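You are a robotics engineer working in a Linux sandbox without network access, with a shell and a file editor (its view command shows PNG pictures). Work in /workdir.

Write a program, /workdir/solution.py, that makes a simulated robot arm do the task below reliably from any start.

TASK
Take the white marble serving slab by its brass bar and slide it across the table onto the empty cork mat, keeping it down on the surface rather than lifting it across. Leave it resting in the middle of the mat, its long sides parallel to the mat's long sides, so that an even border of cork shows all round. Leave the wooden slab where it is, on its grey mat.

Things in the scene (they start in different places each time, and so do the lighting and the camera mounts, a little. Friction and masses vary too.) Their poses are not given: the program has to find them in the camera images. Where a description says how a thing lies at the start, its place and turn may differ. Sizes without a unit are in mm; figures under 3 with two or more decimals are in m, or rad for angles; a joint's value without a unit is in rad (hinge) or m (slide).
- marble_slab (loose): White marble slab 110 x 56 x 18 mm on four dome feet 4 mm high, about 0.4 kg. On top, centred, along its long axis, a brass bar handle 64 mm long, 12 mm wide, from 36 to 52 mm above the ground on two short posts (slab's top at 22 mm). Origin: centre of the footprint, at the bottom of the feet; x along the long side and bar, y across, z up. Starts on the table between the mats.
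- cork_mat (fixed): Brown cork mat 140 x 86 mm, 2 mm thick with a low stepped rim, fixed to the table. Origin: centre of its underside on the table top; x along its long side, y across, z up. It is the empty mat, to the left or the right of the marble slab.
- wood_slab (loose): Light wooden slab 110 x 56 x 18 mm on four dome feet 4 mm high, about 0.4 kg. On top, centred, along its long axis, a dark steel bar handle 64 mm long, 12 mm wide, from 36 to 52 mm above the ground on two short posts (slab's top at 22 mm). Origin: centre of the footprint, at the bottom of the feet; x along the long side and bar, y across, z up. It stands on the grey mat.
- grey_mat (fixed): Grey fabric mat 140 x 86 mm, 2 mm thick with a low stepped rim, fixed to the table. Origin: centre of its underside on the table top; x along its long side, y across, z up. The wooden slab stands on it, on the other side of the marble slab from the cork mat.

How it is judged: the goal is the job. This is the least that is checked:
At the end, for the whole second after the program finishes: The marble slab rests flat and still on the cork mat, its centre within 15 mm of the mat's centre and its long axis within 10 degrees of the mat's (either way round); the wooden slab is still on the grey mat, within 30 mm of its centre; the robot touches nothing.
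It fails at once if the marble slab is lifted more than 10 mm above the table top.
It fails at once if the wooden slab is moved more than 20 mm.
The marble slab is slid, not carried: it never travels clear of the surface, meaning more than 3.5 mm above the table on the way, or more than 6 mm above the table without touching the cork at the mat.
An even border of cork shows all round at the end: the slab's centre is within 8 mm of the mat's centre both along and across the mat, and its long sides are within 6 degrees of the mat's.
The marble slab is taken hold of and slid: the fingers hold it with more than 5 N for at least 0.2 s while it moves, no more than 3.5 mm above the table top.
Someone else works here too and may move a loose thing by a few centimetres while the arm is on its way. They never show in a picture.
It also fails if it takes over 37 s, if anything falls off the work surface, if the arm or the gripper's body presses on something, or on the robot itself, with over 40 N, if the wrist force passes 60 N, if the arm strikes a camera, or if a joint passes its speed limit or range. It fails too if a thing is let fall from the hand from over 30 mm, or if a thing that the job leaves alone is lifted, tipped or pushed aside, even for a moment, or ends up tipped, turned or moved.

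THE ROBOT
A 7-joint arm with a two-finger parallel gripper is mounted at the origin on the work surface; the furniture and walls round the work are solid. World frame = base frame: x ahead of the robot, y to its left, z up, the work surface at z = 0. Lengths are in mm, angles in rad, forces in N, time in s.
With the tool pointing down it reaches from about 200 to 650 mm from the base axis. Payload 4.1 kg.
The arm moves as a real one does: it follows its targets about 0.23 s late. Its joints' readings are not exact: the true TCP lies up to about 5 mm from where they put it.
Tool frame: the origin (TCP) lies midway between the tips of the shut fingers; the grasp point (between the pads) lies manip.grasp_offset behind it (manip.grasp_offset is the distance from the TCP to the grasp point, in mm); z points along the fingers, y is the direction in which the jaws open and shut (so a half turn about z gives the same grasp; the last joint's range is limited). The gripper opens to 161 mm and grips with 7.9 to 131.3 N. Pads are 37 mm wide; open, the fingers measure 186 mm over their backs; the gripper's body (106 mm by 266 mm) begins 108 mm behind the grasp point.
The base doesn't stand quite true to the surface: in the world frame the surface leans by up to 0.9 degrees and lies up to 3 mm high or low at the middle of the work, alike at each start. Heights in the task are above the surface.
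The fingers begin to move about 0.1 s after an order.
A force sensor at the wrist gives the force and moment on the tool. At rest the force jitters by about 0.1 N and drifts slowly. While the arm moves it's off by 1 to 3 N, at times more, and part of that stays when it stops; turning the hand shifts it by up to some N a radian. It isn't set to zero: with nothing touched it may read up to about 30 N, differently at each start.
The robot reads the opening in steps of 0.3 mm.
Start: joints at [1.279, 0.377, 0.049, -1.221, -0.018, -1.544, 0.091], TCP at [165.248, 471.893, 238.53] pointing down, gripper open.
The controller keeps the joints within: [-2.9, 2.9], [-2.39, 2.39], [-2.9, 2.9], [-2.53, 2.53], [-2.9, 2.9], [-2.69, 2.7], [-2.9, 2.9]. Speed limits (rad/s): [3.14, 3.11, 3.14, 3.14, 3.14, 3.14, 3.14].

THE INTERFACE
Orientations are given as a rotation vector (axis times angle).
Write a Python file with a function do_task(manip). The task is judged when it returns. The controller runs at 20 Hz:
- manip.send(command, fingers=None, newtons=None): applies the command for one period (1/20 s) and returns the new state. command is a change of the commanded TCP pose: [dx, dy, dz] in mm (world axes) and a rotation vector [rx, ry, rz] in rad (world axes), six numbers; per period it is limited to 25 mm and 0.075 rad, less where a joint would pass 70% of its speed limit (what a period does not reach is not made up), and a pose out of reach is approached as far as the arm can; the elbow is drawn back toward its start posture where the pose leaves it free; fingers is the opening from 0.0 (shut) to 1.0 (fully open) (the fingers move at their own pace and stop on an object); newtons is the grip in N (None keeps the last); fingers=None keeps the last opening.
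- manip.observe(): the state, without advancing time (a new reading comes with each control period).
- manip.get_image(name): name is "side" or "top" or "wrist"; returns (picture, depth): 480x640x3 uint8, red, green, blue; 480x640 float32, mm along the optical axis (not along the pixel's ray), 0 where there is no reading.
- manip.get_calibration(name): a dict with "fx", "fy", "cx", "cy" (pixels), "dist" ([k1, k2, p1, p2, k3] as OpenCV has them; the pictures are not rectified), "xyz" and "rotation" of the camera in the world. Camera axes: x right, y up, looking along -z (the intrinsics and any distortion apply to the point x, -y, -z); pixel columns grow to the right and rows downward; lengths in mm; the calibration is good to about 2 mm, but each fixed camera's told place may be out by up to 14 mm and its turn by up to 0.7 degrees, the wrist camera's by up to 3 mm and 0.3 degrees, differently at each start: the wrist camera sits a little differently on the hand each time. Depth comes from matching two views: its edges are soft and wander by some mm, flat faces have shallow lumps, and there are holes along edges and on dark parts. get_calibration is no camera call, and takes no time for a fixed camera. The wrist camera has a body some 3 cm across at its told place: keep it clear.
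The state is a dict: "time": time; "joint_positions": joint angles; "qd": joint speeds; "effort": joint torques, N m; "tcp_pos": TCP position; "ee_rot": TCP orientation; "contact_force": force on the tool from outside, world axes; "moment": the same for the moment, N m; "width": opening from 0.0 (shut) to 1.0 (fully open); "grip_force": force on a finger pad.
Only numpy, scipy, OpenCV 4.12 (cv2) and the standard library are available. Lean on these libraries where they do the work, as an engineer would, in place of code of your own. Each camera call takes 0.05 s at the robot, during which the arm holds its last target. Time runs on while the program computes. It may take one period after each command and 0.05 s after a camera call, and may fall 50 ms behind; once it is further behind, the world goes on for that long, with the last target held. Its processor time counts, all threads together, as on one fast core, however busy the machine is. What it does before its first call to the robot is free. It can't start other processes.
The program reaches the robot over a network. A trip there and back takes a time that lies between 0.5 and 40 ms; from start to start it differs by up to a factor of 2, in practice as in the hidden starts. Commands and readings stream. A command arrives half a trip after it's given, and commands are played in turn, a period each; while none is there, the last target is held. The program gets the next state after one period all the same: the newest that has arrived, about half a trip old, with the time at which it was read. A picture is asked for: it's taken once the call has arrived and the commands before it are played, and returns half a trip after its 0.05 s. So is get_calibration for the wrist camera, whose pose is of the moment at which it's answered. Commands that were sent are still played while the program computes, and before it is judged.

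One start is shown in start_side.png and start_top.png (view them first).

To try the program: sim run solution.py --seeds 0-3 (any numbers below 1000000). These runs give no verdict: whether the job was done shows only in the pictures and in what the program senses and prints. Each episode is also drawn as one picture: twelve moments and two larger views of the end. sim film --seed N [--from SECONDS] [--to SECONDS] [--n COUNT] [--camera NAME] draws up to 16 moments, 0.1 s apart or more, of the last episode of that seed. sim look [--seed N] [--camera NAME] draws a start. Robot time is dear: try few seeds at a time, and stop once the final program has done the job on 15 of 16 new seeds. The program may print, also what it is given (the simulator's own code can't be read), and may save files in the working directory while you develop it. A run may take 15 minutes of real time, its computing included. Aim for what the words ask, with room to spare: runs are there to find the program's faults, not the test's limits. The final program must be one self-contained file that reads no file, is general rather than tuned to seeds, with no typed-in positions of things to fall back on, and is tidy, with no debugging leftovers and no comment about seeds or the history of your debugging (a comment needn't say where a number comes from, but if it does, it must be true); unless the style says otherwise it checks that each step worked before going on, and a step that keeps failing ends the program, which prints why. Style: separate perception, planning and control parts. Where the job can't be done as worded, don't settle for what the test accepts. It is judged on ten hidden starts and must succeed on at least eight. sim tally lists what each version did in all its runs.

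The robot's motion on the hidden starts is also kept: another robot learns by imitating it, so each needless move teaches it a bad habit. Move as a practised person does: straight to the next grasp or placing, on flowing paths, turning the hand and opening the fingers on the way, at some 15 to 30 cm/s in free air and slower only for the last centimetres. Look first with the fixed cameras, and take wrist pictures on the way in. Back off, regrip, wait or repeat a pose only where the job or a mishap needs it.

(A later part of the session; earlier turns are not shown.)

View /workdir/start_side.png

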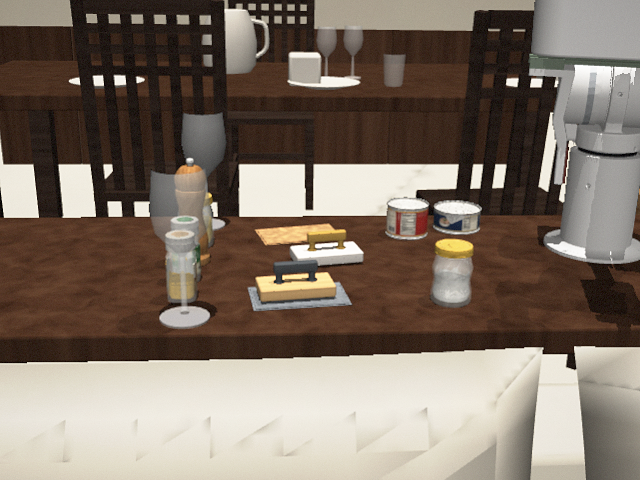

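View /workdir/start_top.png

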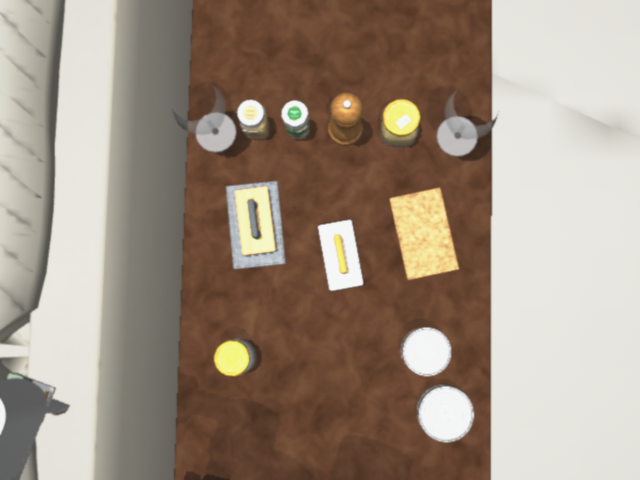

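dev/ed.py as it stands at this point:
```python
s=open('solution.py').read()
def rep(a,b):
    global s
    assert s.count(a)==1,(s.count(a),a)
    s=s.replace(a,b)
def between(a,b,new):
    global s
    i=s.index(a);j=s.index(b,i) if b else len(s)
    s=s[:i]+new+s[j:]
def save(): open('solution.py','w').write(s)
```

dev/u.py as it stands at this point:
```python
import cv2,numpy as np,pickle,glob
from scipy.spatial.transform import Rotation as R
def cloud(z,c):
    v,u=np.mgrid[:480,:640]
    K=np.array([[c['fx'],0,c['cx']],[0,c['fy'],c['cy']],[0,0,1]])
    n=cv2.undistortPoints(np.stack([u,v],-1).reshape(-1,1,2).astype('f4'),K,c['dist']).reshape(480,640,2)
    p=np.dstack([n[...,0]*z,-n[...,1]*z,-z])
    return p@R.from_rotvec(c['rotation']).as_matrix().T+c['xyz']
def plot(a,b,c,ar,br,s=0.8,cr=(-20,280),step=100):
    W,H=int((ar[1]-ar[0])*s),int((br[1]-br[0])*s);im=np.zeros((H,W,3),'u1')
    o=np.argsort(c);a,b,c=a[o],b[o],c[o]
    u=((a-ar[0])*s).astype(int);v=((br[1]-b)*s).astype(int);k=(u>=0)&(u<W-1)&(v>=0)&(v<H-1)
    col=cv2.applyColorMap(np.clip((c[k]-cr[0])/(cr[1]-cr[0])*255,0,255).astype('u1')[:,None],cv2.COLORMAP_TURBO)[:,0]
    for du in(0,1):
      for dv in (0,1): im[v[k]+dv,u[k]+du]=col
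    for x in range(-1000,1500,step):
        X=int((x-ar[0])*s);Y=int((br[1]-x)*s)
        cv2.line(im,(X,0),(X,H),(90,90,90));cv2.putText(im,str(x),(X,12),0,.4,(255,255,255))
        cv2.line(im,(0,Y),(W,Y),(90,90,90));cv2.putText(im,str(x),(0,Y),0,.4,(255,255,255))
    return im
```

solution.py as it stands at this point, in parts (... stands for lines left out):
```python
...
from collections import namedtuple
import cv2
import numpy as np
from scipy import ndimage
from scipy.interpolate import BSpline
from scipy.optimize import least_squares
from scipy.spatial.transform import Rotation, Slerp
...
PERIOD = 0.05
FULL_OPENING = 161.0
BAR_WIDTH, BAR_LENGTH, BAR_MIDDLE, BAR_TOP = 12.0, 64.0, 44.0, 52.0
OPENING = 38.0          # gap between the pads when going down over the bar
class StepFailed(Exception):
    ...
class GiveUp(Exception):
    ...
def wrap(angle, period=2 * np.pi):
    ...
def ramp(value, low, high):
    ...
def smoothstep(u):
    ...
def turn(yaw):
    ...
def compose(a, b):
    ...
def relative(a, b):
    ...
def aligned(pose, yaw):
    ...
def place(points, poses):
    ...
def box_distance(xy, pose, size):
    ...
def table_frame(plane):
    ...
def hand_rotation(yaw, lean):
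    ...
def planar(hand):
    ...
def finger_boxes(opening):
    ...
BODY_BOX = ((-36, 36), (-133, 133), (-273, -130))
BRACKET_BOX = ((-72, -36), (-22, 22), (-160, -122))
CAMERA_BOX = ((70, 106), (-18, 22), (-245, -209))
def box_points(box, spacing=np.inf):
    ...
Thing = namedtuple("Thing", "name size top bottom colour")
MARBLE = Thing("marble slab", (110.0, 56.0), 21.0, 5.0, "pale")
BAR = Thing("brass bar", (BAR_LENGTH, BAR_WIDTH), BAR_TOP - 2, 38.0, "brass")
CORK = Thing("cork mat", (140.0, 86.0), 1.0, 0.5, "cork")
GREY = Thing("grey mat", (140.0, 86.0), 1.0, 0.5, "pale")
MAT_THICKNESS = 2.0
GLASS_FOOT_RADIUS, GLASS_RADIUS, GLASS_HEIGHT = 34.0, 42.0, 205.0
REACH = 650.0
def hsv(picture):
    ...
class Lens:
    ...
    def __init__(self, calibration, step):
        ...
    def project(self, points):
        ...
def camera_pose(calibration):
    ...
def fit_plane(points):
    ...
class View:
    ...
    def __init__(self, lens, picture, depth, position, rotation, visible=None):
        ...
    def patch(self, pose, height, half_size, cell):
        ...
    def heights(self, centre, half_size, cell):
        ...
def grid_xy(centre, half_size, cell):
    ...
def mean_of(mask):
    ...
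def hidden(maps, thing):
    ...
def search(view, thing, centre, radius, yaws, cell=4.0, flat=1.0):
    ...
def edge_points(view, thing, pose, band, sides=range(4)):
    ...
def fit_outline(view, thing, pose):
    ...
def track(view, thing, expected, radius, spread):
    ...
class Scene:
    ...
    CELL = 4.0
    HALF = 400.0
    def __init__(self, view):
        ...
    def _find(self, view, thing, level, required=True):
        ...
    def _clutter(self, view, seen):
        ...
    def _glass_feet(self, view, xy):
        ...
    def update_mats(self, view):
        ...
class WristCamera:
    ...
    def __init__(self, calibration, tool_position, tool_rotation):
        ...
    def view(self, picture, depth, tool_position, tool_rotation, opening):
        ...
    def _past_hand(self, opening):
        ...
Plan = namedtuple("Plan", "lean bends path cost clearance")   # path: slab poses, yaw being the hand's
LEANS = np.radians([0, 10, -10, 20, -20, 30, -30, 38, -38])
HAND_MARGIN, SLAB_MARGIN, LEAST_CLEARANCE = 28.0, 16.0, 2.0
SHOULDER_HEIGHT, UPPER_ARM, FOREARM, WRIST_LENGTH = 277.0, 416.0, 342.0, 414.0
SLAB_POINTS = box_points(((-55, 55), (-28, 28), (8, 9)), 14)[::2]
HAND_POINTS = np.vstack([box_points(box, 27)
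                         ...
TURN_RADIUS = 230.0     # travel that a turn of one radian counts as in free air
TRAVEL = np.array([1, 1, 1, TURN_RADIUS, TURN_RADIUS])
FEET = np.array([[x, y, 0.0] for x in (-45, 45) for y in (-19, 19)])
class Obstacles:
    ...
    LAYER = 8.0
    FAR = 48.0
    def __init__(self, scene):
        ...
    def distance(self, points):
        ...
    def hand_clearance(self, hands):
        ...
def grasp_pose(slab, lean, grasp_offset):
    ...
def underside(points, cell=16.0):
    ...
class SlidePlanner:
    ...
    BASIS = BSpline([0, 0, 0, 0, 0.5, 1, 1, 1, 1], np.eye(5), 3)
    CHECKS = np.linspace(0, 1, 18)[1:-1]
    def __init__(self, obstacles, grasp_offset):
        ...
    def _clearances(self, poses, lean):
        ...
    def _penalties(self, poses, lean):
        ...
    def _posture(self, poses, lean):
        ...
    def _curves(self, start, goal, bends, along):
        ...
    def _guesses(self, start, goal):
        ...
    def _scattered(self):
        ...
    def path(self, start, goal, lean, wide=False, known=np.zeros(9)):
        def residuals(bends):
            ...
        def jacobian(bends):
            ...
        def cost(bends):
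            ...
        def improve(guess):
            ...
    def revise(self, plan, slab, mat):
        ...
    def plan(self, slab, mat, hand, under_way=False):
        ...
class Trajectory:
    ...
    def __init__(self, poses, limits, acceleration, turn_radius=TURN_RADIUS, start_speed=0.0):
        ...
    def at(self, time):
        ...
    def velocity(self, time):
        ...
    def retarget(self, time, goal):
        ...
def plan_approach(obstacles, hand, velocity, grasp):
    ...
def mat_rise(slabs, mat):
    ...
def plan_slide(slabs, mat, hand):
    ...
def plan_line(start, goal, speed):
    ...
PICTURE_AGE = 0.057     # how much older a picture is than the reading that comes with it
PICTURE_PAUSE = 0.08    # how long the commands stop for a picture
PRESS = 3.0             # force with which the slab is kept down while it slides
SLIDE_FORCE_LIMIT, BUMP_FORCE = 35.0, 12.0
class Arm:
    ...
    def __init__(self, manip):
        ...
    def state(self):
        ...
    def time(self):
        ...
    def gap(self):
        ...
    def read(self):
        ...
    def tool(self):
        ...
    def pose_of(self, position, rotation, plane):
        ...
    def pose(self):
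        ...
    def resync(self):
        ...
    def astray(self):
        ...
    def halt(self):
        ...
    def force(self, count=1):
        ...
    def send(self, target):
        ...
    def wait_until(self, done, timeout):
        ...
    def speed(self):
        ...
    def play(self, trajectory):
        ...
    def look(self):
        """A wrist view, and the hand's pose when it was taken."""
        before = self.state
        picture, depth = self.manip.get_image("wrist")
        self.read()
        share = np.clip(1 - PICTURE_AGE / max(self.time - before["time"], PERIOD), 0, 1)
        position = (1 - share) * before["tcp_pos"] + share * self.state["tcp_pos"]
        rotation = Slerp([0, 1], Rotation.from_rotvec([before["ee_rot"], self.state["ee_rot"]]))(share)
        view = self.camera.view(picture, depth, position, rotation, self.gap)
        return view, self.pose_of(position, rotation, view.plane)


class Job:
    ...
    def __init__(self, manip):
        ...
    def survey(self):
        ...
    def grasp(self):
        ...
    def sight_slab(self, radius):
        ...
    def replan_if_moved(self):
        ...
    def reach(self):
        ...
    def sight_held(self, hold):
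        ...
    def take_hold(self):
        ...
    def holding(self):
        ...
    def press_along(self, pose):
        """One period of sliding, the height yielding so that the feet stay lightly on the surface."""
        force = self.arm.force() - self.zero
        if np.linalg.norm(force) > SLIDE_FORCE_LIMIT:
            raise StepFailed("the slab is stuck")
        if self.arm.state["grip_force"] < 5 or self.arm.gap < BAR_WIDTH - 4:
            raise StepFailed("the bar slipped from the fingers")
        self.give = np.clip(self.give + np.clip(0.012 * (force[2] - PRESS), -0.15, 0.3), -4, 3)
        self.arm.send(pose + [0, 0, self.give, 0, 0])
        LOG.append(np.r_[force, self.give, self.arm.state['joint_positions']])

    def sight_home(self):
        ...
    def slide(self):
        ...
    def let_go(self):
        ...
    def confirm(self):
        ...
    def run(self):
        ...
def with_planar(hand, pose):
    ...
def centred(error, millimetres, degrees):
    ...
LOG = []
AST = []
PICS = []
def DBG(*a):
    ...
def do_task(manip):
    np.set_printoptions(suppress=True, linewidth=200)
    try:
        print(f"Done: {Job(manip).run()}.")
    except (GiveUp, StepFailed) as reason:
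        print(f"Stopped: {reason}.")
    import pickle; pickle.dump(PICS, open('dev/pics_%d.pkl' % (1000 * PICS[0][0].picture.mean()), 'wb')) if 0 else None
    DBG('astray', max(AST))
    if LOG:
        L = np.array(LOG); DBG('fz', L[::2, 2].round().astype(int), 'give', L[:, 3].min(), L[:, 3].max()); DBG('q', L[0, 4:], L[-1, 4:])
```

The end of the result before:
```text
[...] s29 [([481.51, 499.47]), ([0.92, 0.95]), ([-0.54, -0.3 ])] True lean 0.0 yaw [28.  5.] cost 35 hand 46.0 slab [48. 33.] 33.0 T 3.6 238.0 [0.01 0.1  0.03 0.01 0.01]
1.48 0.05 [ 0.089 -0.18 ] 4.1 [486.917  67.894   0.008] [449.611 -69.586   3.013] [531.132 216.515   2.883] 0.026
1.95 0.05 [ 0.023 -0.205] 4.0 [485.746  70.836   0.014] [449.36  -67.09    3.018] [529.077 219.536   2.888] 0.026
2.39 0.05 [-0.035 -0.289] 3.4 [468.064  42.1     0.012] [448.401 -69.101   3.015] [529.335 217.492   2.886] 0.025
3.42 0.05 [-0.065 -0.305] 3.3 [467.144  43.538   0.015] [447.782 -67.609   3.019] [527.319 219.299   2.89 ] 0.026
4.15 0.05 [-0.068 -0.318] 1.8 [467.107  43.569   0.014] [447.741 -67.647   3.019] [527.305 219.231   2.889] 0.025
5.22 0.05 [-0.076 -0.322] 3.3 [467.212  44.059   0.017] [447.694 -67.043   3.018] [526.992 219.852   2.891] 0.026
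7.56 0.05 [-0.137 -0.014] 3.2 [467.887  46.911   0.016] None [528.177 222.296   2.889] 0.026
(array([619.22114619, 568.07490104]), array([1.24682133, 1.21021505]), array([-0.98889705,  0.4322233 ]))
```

```bash
cd /workdir; sim run solution.py --seeds 1,2,6,16
```

```text
seed 1: ran (9.73 s, 0.14 s of it while the program computed)
  peaks (forces smoothed over 0.04 s; joint_speed as a share of its limit): {'wrist_N': 19.14, 'joint_speed': 0.25}
  printed:
    plan -0.35 18.87074 [514.18  78.7   -0.12] [560.24 -55.65   0.23] 0.22
    sight 2.6 [426.75 176.71 200.19  -0.01  -0.32] [522.56  61.29   3.03] [569.28 -73.37   0.23] [  9.03 -17.72] [-0.25 -0.13] 2.25
    sight 3.09 [496.32  93.01 164.06  -0.11  -0.35] [522.16  61.6    3.03] [568.37 -73.36   0.23] [  8.12 -17.71] [-0.19 -0.1 ] 2.4
    sight 3.58 [518.77  60.96  93.86  -0.12  -0.35] [523.29  59.61   3.02] [568.69 -74.67   0.22] [  8.45 -19.01] [-0.24 -0.13] 3.0
    hold 4.38 [3.25 0.05 0.  ] [3.59 0.   0.  ] [-0.24 -0.11] 2.08 3.0
    home 6.18 [ 3.28  3.82 -0.05] [567.59 -74.92   0.23] [-4.75 50.3  -0.16] True
    home 7.02 [ 3.31  3.65 -0.05] [567.   -75.42   0.22] [-0.61  1.11 -0.  ] True
    sight 8.42 [565.65 -79.34 118.01   0.28  -0.35] [567.53 -77.53   0.27] [567.08 -75.78   0.23] [  6.84 -20.13] [-0.32 -0.22] 1.38
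    Done: the slab lies +0.0 mm along, -1.8 mm across and +2.7 degrees off the middle of the mat.
    astray 4.19
    fz [-3  2 13 16 13  7 11  7  6  5  3 -2  9 -2 -2 -1  0  1  1  1 -1] give -0.59 0.7
    q [ 0.55  0.44 -0.32 -1.94 -0.   -0.47  0.4 ] [-0.23  0.44  0.07 -1.8   0.2  -0.61 -0.6 ]
seed 2: ran (10.83 s, 0.33 s of it while the program computed)
  peaks (forces smoothed over 0.04 s; joint_speed as a share of its limit): {'wrist_N': 11.98, 'joint_speed': 0.32}; upsets: ['marble_slab was moved 19 mm at 3.5 s']
  printed:
    plan -0.52 13.34804 [463.9   52.35  -1.02] [418.99 198.03  -0.21] 0.18
    sight 3.08 [378.53 174.03 202.07  -0.78  -0.46] [451.93  46.8    2.12] [407.16 191.68   2.93] [-11.82  -6.35] [-0.17 -0.22] 3.22
    sight 3.57 [432.21  91.71 176.    -1.01  -0.52] [468.03  38.17   2.12] [407.16 191.68   2.93] [-11.82  -6.35] [-0.22 -0.22] 3.0
    replan 3.57 [15.95 -7.83  0.  ] -0.52 13.31796
    sight 4.13 [461.02  46.   113.22  -1.03  -0.52] [468.01  38.28   2.12] [407.16 191.68   2.93] [-11.82  -6.35] [-0.21 -0.26] 3.22
    hold 5.07 [5.25 0.37 0.  ] [ 5.25 -0.    0.  ] [-0.23 -0.24] 2.26 3.22
    home 7.2 [ 5.46 -0.82 -0.  ] [407.23 191.22  -0.21] [ 23.98 -38.81  -0.11] True
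    home 8.13 [ 5.61 -0.8  -0.  ] [406.99 191.43  -0.21] [ 0.59 -1.37  0.  ] True
    sight 9.52 [402.24 193.39 118.25  -0.21  -0.52] [407.75 189.37  -0.2 ] [406.99 191.43   2.93] [-12.   -6.6] [-0.12 -0.2 ] 2.16
    Done: the slab lies +1.2 mm along, -1.9 mm across and +0.3 degrees off the middle of the mat.
    astray 4.47
    fz [ 2  5  4  3  3  3  2  1  0  1  1  1 -1  2  2  1  1  4  5  6  9  7  5  6  6] give -0.97 -0.41
    q [ 0.91  0.57 -0.38 -1.92 -0.48 -0.76  1.97] [ 1.33  0.38 -0.46 -2.28 -0.84 -0.41  1.88]
seed 6: ran (10.12 s, 0.12 s of it while the program computed)
  peaks (forces smoothed over 0.04 s; joint_speed as a share of its limit): {'wrist_N': 8.21, 'joint_speed': 0.33}
  printed:
    plan -0.66 18.99376 [525.73  81.18  -0.61] [437.83 193.29  -0.06] 0.18
    sight 2.8 [425.46 188.23 201.09  -0.43  -0.59] [525.84  84.59   2.53] [437.63 197.8   -0.06] [-0.2   4.51] [-0.25 -0.06] 5.29
    sight 3.28 [494.99 116.08 172.87  -0.61  -0.66] [524.27  84.26   2.52] [435.99 197.35  -0.06] [-1.84  4.06] [-0.21 -0.15] 5.25
    sight 3.77 [519.7   89.27 106.16  -0.62  -0.66] [524.99  83.2    2.52] [436.49 196.57  -0.06] [-1.34  3.28] [-0.2  -0.14] 5.92
    hold 4.6 [6.33 0.23 0.01] [6.46 0.   0.  ] [-0.2  -0.14] 4.83 5.92
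    home 6.53 [ 6.81 -0.97  0.  ] [436.42 196.48  -0.06] [ 31.64 -37.8   -0.18] False
    home 7.42 [ 6.79 -0.82 -0.  ] [438.36 195.25  -0.06] [ 0.55 -1.92 -0.  ] True
    sight 8.8 [429.51 198.24 117.99  -0.06  -0.66] [436.91 194.26  -0.05] [438.36 195.25  -0.06] [0.53 1.97] [-0.26 -0.13] 3.86
    Done: the slab lies -1.4 mm along, -1.1 mm across and +0.4 degrees off the middle of the mat.
    astray 5.12
    fz [1 4 3 3 4 4 4 3 2 1 1 1 1 1 2 5 5 5 4 3 1 2 1] give -0.76 -0.45
    q [ 1.07  0.62 -0.5  -2.06 -0.85 -0.48  2.06] [ 1.71  0.77 -0.98 -2.34 -0.7   0.07  1.77]
seed 16: ran (10.76 s, 0.27 s of it while the program computed)
  peaks (forces smoothed over 0.04 s; joint_speed as a share of its limit): {'wrist_N': 9.01, 'joint_speed': 0.47}; upsets: ['marble_slab was moved 20 mm at 2.2 s']
  printed:
    plan -0.35 13.830004 [476.3   63.     2.21] [ 488.26 -138.18   -0.08] 0.19
    sight 2.38 [398.22 167.99 202.2    2.12  -0.31] None [ 497.46 -132.48    3.06] [9.2 5.7] [-0.17 -0.27] 1.61
    sight 2.87 [464.1   86.15 167.28   2.21  -0.35] [502.73  65.52   2.22] [ 496.33 -131.62    3.06] [8.07 6.57] [-0.24 -0.25] 1.61
    replan 2.87 [18.36 -4.05  0.  ] -0.35 18.554966
    sight 3.56 [503.    63.27  93.78   2.22  -0.35] [504.04  64.53   2.21] [ 496.83 -132.32    3.06] [8.57 5.86] [-0.21 -0.26] 2.38
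    hold 4.41 [ 3.43 -0.47 -0.  ] [ 3.59 -0.    0.  ] [-0.22 -0.25] 1.72 2.38
    home 7.21 [ 3.18  0.61 -0.  ] [ 493.01 -130.5    -0.08] [-5.56 37.98  0.36] True
    home 8.05 [ 3.18  0.39 -0.  ] [ 492.86 -128.92   -0.08] [0.36 2.27 0.  ] True
    sight 9.44 [ 489.97 -130.51  117.95   -0.07   -0.35] [ 493.32 -129.33   -0.08] [ 492.77 -129.44    3.06] [4.51 8.75] [-0.33 -0.22] 0.45
    Done: the slab lies +0.5 mm along, +0.1 mm across and +0.0 degrees off the middle of the mat.
    astray 3.61
    fz [-1  0  2  5  6  5  3  3  2  1  0  1  0  0  0  0 -1  2 -1 -1 -1  0  2  1  0  0  2  3  2  5  7] give -1.63 -0.47
    q [-0.05  0.75  0.05 -1.24  0.24 -1.38 -2.29] [ 0.13  0.44 -0.46 -1.9   0.51 -0.55 -0.59]
seed 1 drawn, picture: /workdir/pics/film_29_1.png
seed 2 drawn, picture: /workdir/pics/film_29_2.png
seed 6 drawn, picture: /workdir/pics/film_29_6.png
seed 16 drawn, picture: /workdir/pics/film_29_16.png
4 run
```

```bash
cd /workdir; cat > dev/e5.py <<'E'
from ed import *
rep('''        return view, self.pose_of(''','''        PICS.append((dict(view.__dict__, lens=view.lens.__dict__), self.pose_of(position, rotation, view.plane)))
        return view, self.pose_of(''')
between("    import pickle;","    DBG('astray'","    import pickle; pickle.dump((PICS, LOG), open('dev/run_%d.pkl' % (10 * abs(PICS[0][1][0])), 'wb'))\n")
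rep("self.arm.state['joint_positions']])","self.arm.state['joint_positions'], self.arm.pose(), pose])")
rep("L[0, 4:], L[-1, 4:]","L[0, 4:11], L[-1, 4:11]")
save()
E
python3 dev/e5.py; sim run solution.py --seeds 1 | tail -9; cat > dev/v.py <<'E'
import sys;sys.path.insert(0,'.')
from u import *
import solution as S
np.set_printoptions(precision=2,suppress=True,linewidth=200)
def load(f):
    P,L=pickle.load(open(f,'rb'));out=[]
    for d,h in P:
        v=S.View.__new__(S.View);v.__dict__.update(d);v.lens=S.Lens.__new__(S.Lens);v.lens.__dict__.update(d['lens']);out.append((v,h))
    return out,np.array(L)
def draw(v,h,things):
    im=cv2.resize((v.picture*(0.5+0.5*v.visible[...,None])).astype('u1')[...,::-1],None,fx=3,fy=3,interpolation=cv2.INTER_CUBIC)
    for th,pose,sides in things:
        if pose is None: continue
        for side,al,off in S.edge_points(v,th,pose,4,sides):
            e=S.compose(S.compose(pose,np.array([0,0,side*np.pi/2])),np.array([th.size[int(side)%2]/2,0,0]))
            z=th.bottom if S.relative(e,v.position)[0]>0 else th.top
            p=np.r_[S.compose(e,np.array([off,al,0]))[:2],z]
            uv=(v.lens.project(((p-v.position)@v.axes)[None])[0]+.5)*3
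            cv2.circle(im,tuple(uv.astype(int).tolist()),2,(0,255,0) if abs(off)<1.5 else (0,0,255),-1)
    return im
if __name__=='__main__':
    import os
    V,L=load(max(glob.glob('dev/run_*'),key=os.path.getmtime));print(np.c_[L[:,:4],L[:,11:]][:24])
    ims=[]
    for v,h in V[-4:]:
        s=S.track(v,S.MARBLE,S.planar(h),10,0);c=S.track(v,S.CORK,S.planar(V[-2][1]),30,0)
        ims.append(draw(v,h,[(S.MARBLE,s,range(4)),(S.BAR,s,(1,3)),(S.CORK,c,range(4))])[200:1150,600:1500])
    cv2.imwrite('dev/a.png',np.vstack([np.hstack(ims[:2]),np.hstack(ims[2:])]))
E
python3 dev/v.py
```

View /workdir/dev/a.png

```text
    home 6.18 [ 3.28  3.82 -0.05] [567.59 -74.92   0.23] [-4.75 50.3  -0.16] True
    home 7.02 [ 3.31  3.65 -0.05] [567.   -75.42   0.22] [-0.61  1.11 -0.  ] True
    sight 8.42 [565.65 -79.34 118.01   0.28  -0.35] [567.53 -77.53   0.27] [567.08 -75.78   0.23] [  6.84 -20.13] [-0.32 -0.22] 1.38
    Done: the slab lies +0.0 mm along, -1.8 mm across and +2.7 degrees off the middle of the mat.
    astray 4.19
    fz [-3  2 13 16 13  7 11  7  6  5  3 -2  9 -2 -2 -1  0  1  1  1 -1] give -0.59 0.7
    q [ 0.55  0.44 -0.32 -1.94 -0.   -0.47  0.4 ] [-0.23  0.44  0.07 -1.8   0.2  -0.61 -0.6 ]
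seed 1 drawn, picture: /workdir/pics/film_30_1.png
1 run
[[  1.13  -0.66  -2.9   -0.57 519.8   60.11  37.63  -0.12  -0.35 520.    59.24  37.61  -0.12  -0.35]
 [ -0.35   0.23   1.66  -0.59 519.82  60.12  37.6   -0.12  -0.35 520.26  58.45  37.61  -0.11  -0.35]
 [ -0.85   0.09   2.4   -0.59 519.85  60.08  37.53  -0.12  -0.35 520.86  56.68  37.61  -0.11  -0.35]
 [ -2.75   0.66   6.28  -0.55 519.9   60.    37.43  -0.12  -0.35 521.75  54.04  37.61  -0.1   -0.35]
 [ -6.25   1.61  12.52  -0.44 519.96  59.86  37.37  -0.12  -0.35 522.88  50.69  37.61  -0.1   -0.35]
 [ -8.43   3.78  15.36  -0.29 520.19  59.51  37.34  -0.11  -0.35 524.26  46.61  37.61  -0.08  -0.35]
 [ -9.83   6.15  16.24  -0.13 520.71  58.87  37.33  -0.11  -0.35 525.9   41.76  37.61  -0.07  -0.35]
 [ -8.72   7.56  15.96   0.02 521.62  57.79  37.36  -0.1   -0.35 527.79  36.17  37.61  -0.06  -0.35]
 [ -6.89   8.29  12.6    0.14 522.86  55.84  37.41  -0.09  -0.35 529.94  29.83  37.61  -0.04  -0.35]
 [ -3.92   8.7    8.39   0.2  524.24  52.85  37.43  -0.09  -0.35 532.23  23.05  37.61  -0.03  -0.35]
 [ -3.07   7.31   6.54   0.24 525.67  48.98  37.42  -0.07  -0.35 534.38  16.7   37.61  -0.01  -0.35]
 [ -3.15   7.8    7.67   0.3  527.14  44.52  37.36  -0.06  -0.35 536.37  10.81  37.61   0.01  -0.35]
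 [ -3.87   9.42  10.77   0.39 528.85  39.63  37.35  -0.05  -0.35 538.22   5.34  37.61   0.02  -0.35]
 [ -3.79   9.38   9.19   0.47 530.85  33.91  37.38  -0.04  -0.35 539.94   0.28  37.61   0.03  -0.35]
 [ -2.43   8.16   7.16   0.52 532.76  27.66  37.38  -0.02  -0.35 541.53  -4.43  37.61   0.04  -0.35]
 [ -1.65   7.09   7.26   0.57 534.58  21.44  37.37  -0.01  -0.35 543.01  -8.79  37.61   0.06  -0.35]
 [ -1.82   6.57   6.34   0.61 536.33  15.45  37.37   0.    -0.35 544.43 -12.99  37.77   0.07  -0.35]
 [ -1.35   6.37   6.05   0.65 537.99   9.75  37.37   0.02  -0.35 545.84 -17.13  38.47   0.08  -0.35]
 [ -1.54   5.7    5.1    0.67 539.56   4.4   37.37   0.03  -0.35 547.24 -21.27  39.18   0.09  -0.35]
 [ -1.65   5.75   5.01   0.7  540.99  -0.68  37.39   0.04  -0.35 548.66 -25.44  39.61   0.1   -0.35]
 [ -0.67   4.33   2.67   0.69 542.25  -5.65  37.43   0.05  -0.35 550.08 -29.63  39.61   0.11  -0.35]
 [ -0.15   2.94   0.72   0.66 543.35 -10.56  37.5    0.06  -0.35 551.51 -33.82  39.61   0.12  -0.35]
 [ -0.23   1.81  -1.56   0.61 544.36 -14.9   37.65   0.08  -0.35 552.93 -38.02  39.61   0.13  -0.35]
 [ -4.04   6.53   4.23   0.62 545.52 -17.87  37.92   0.09  -0.35 554.35 -42.21  39.61   0.14  -0.35]]
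```

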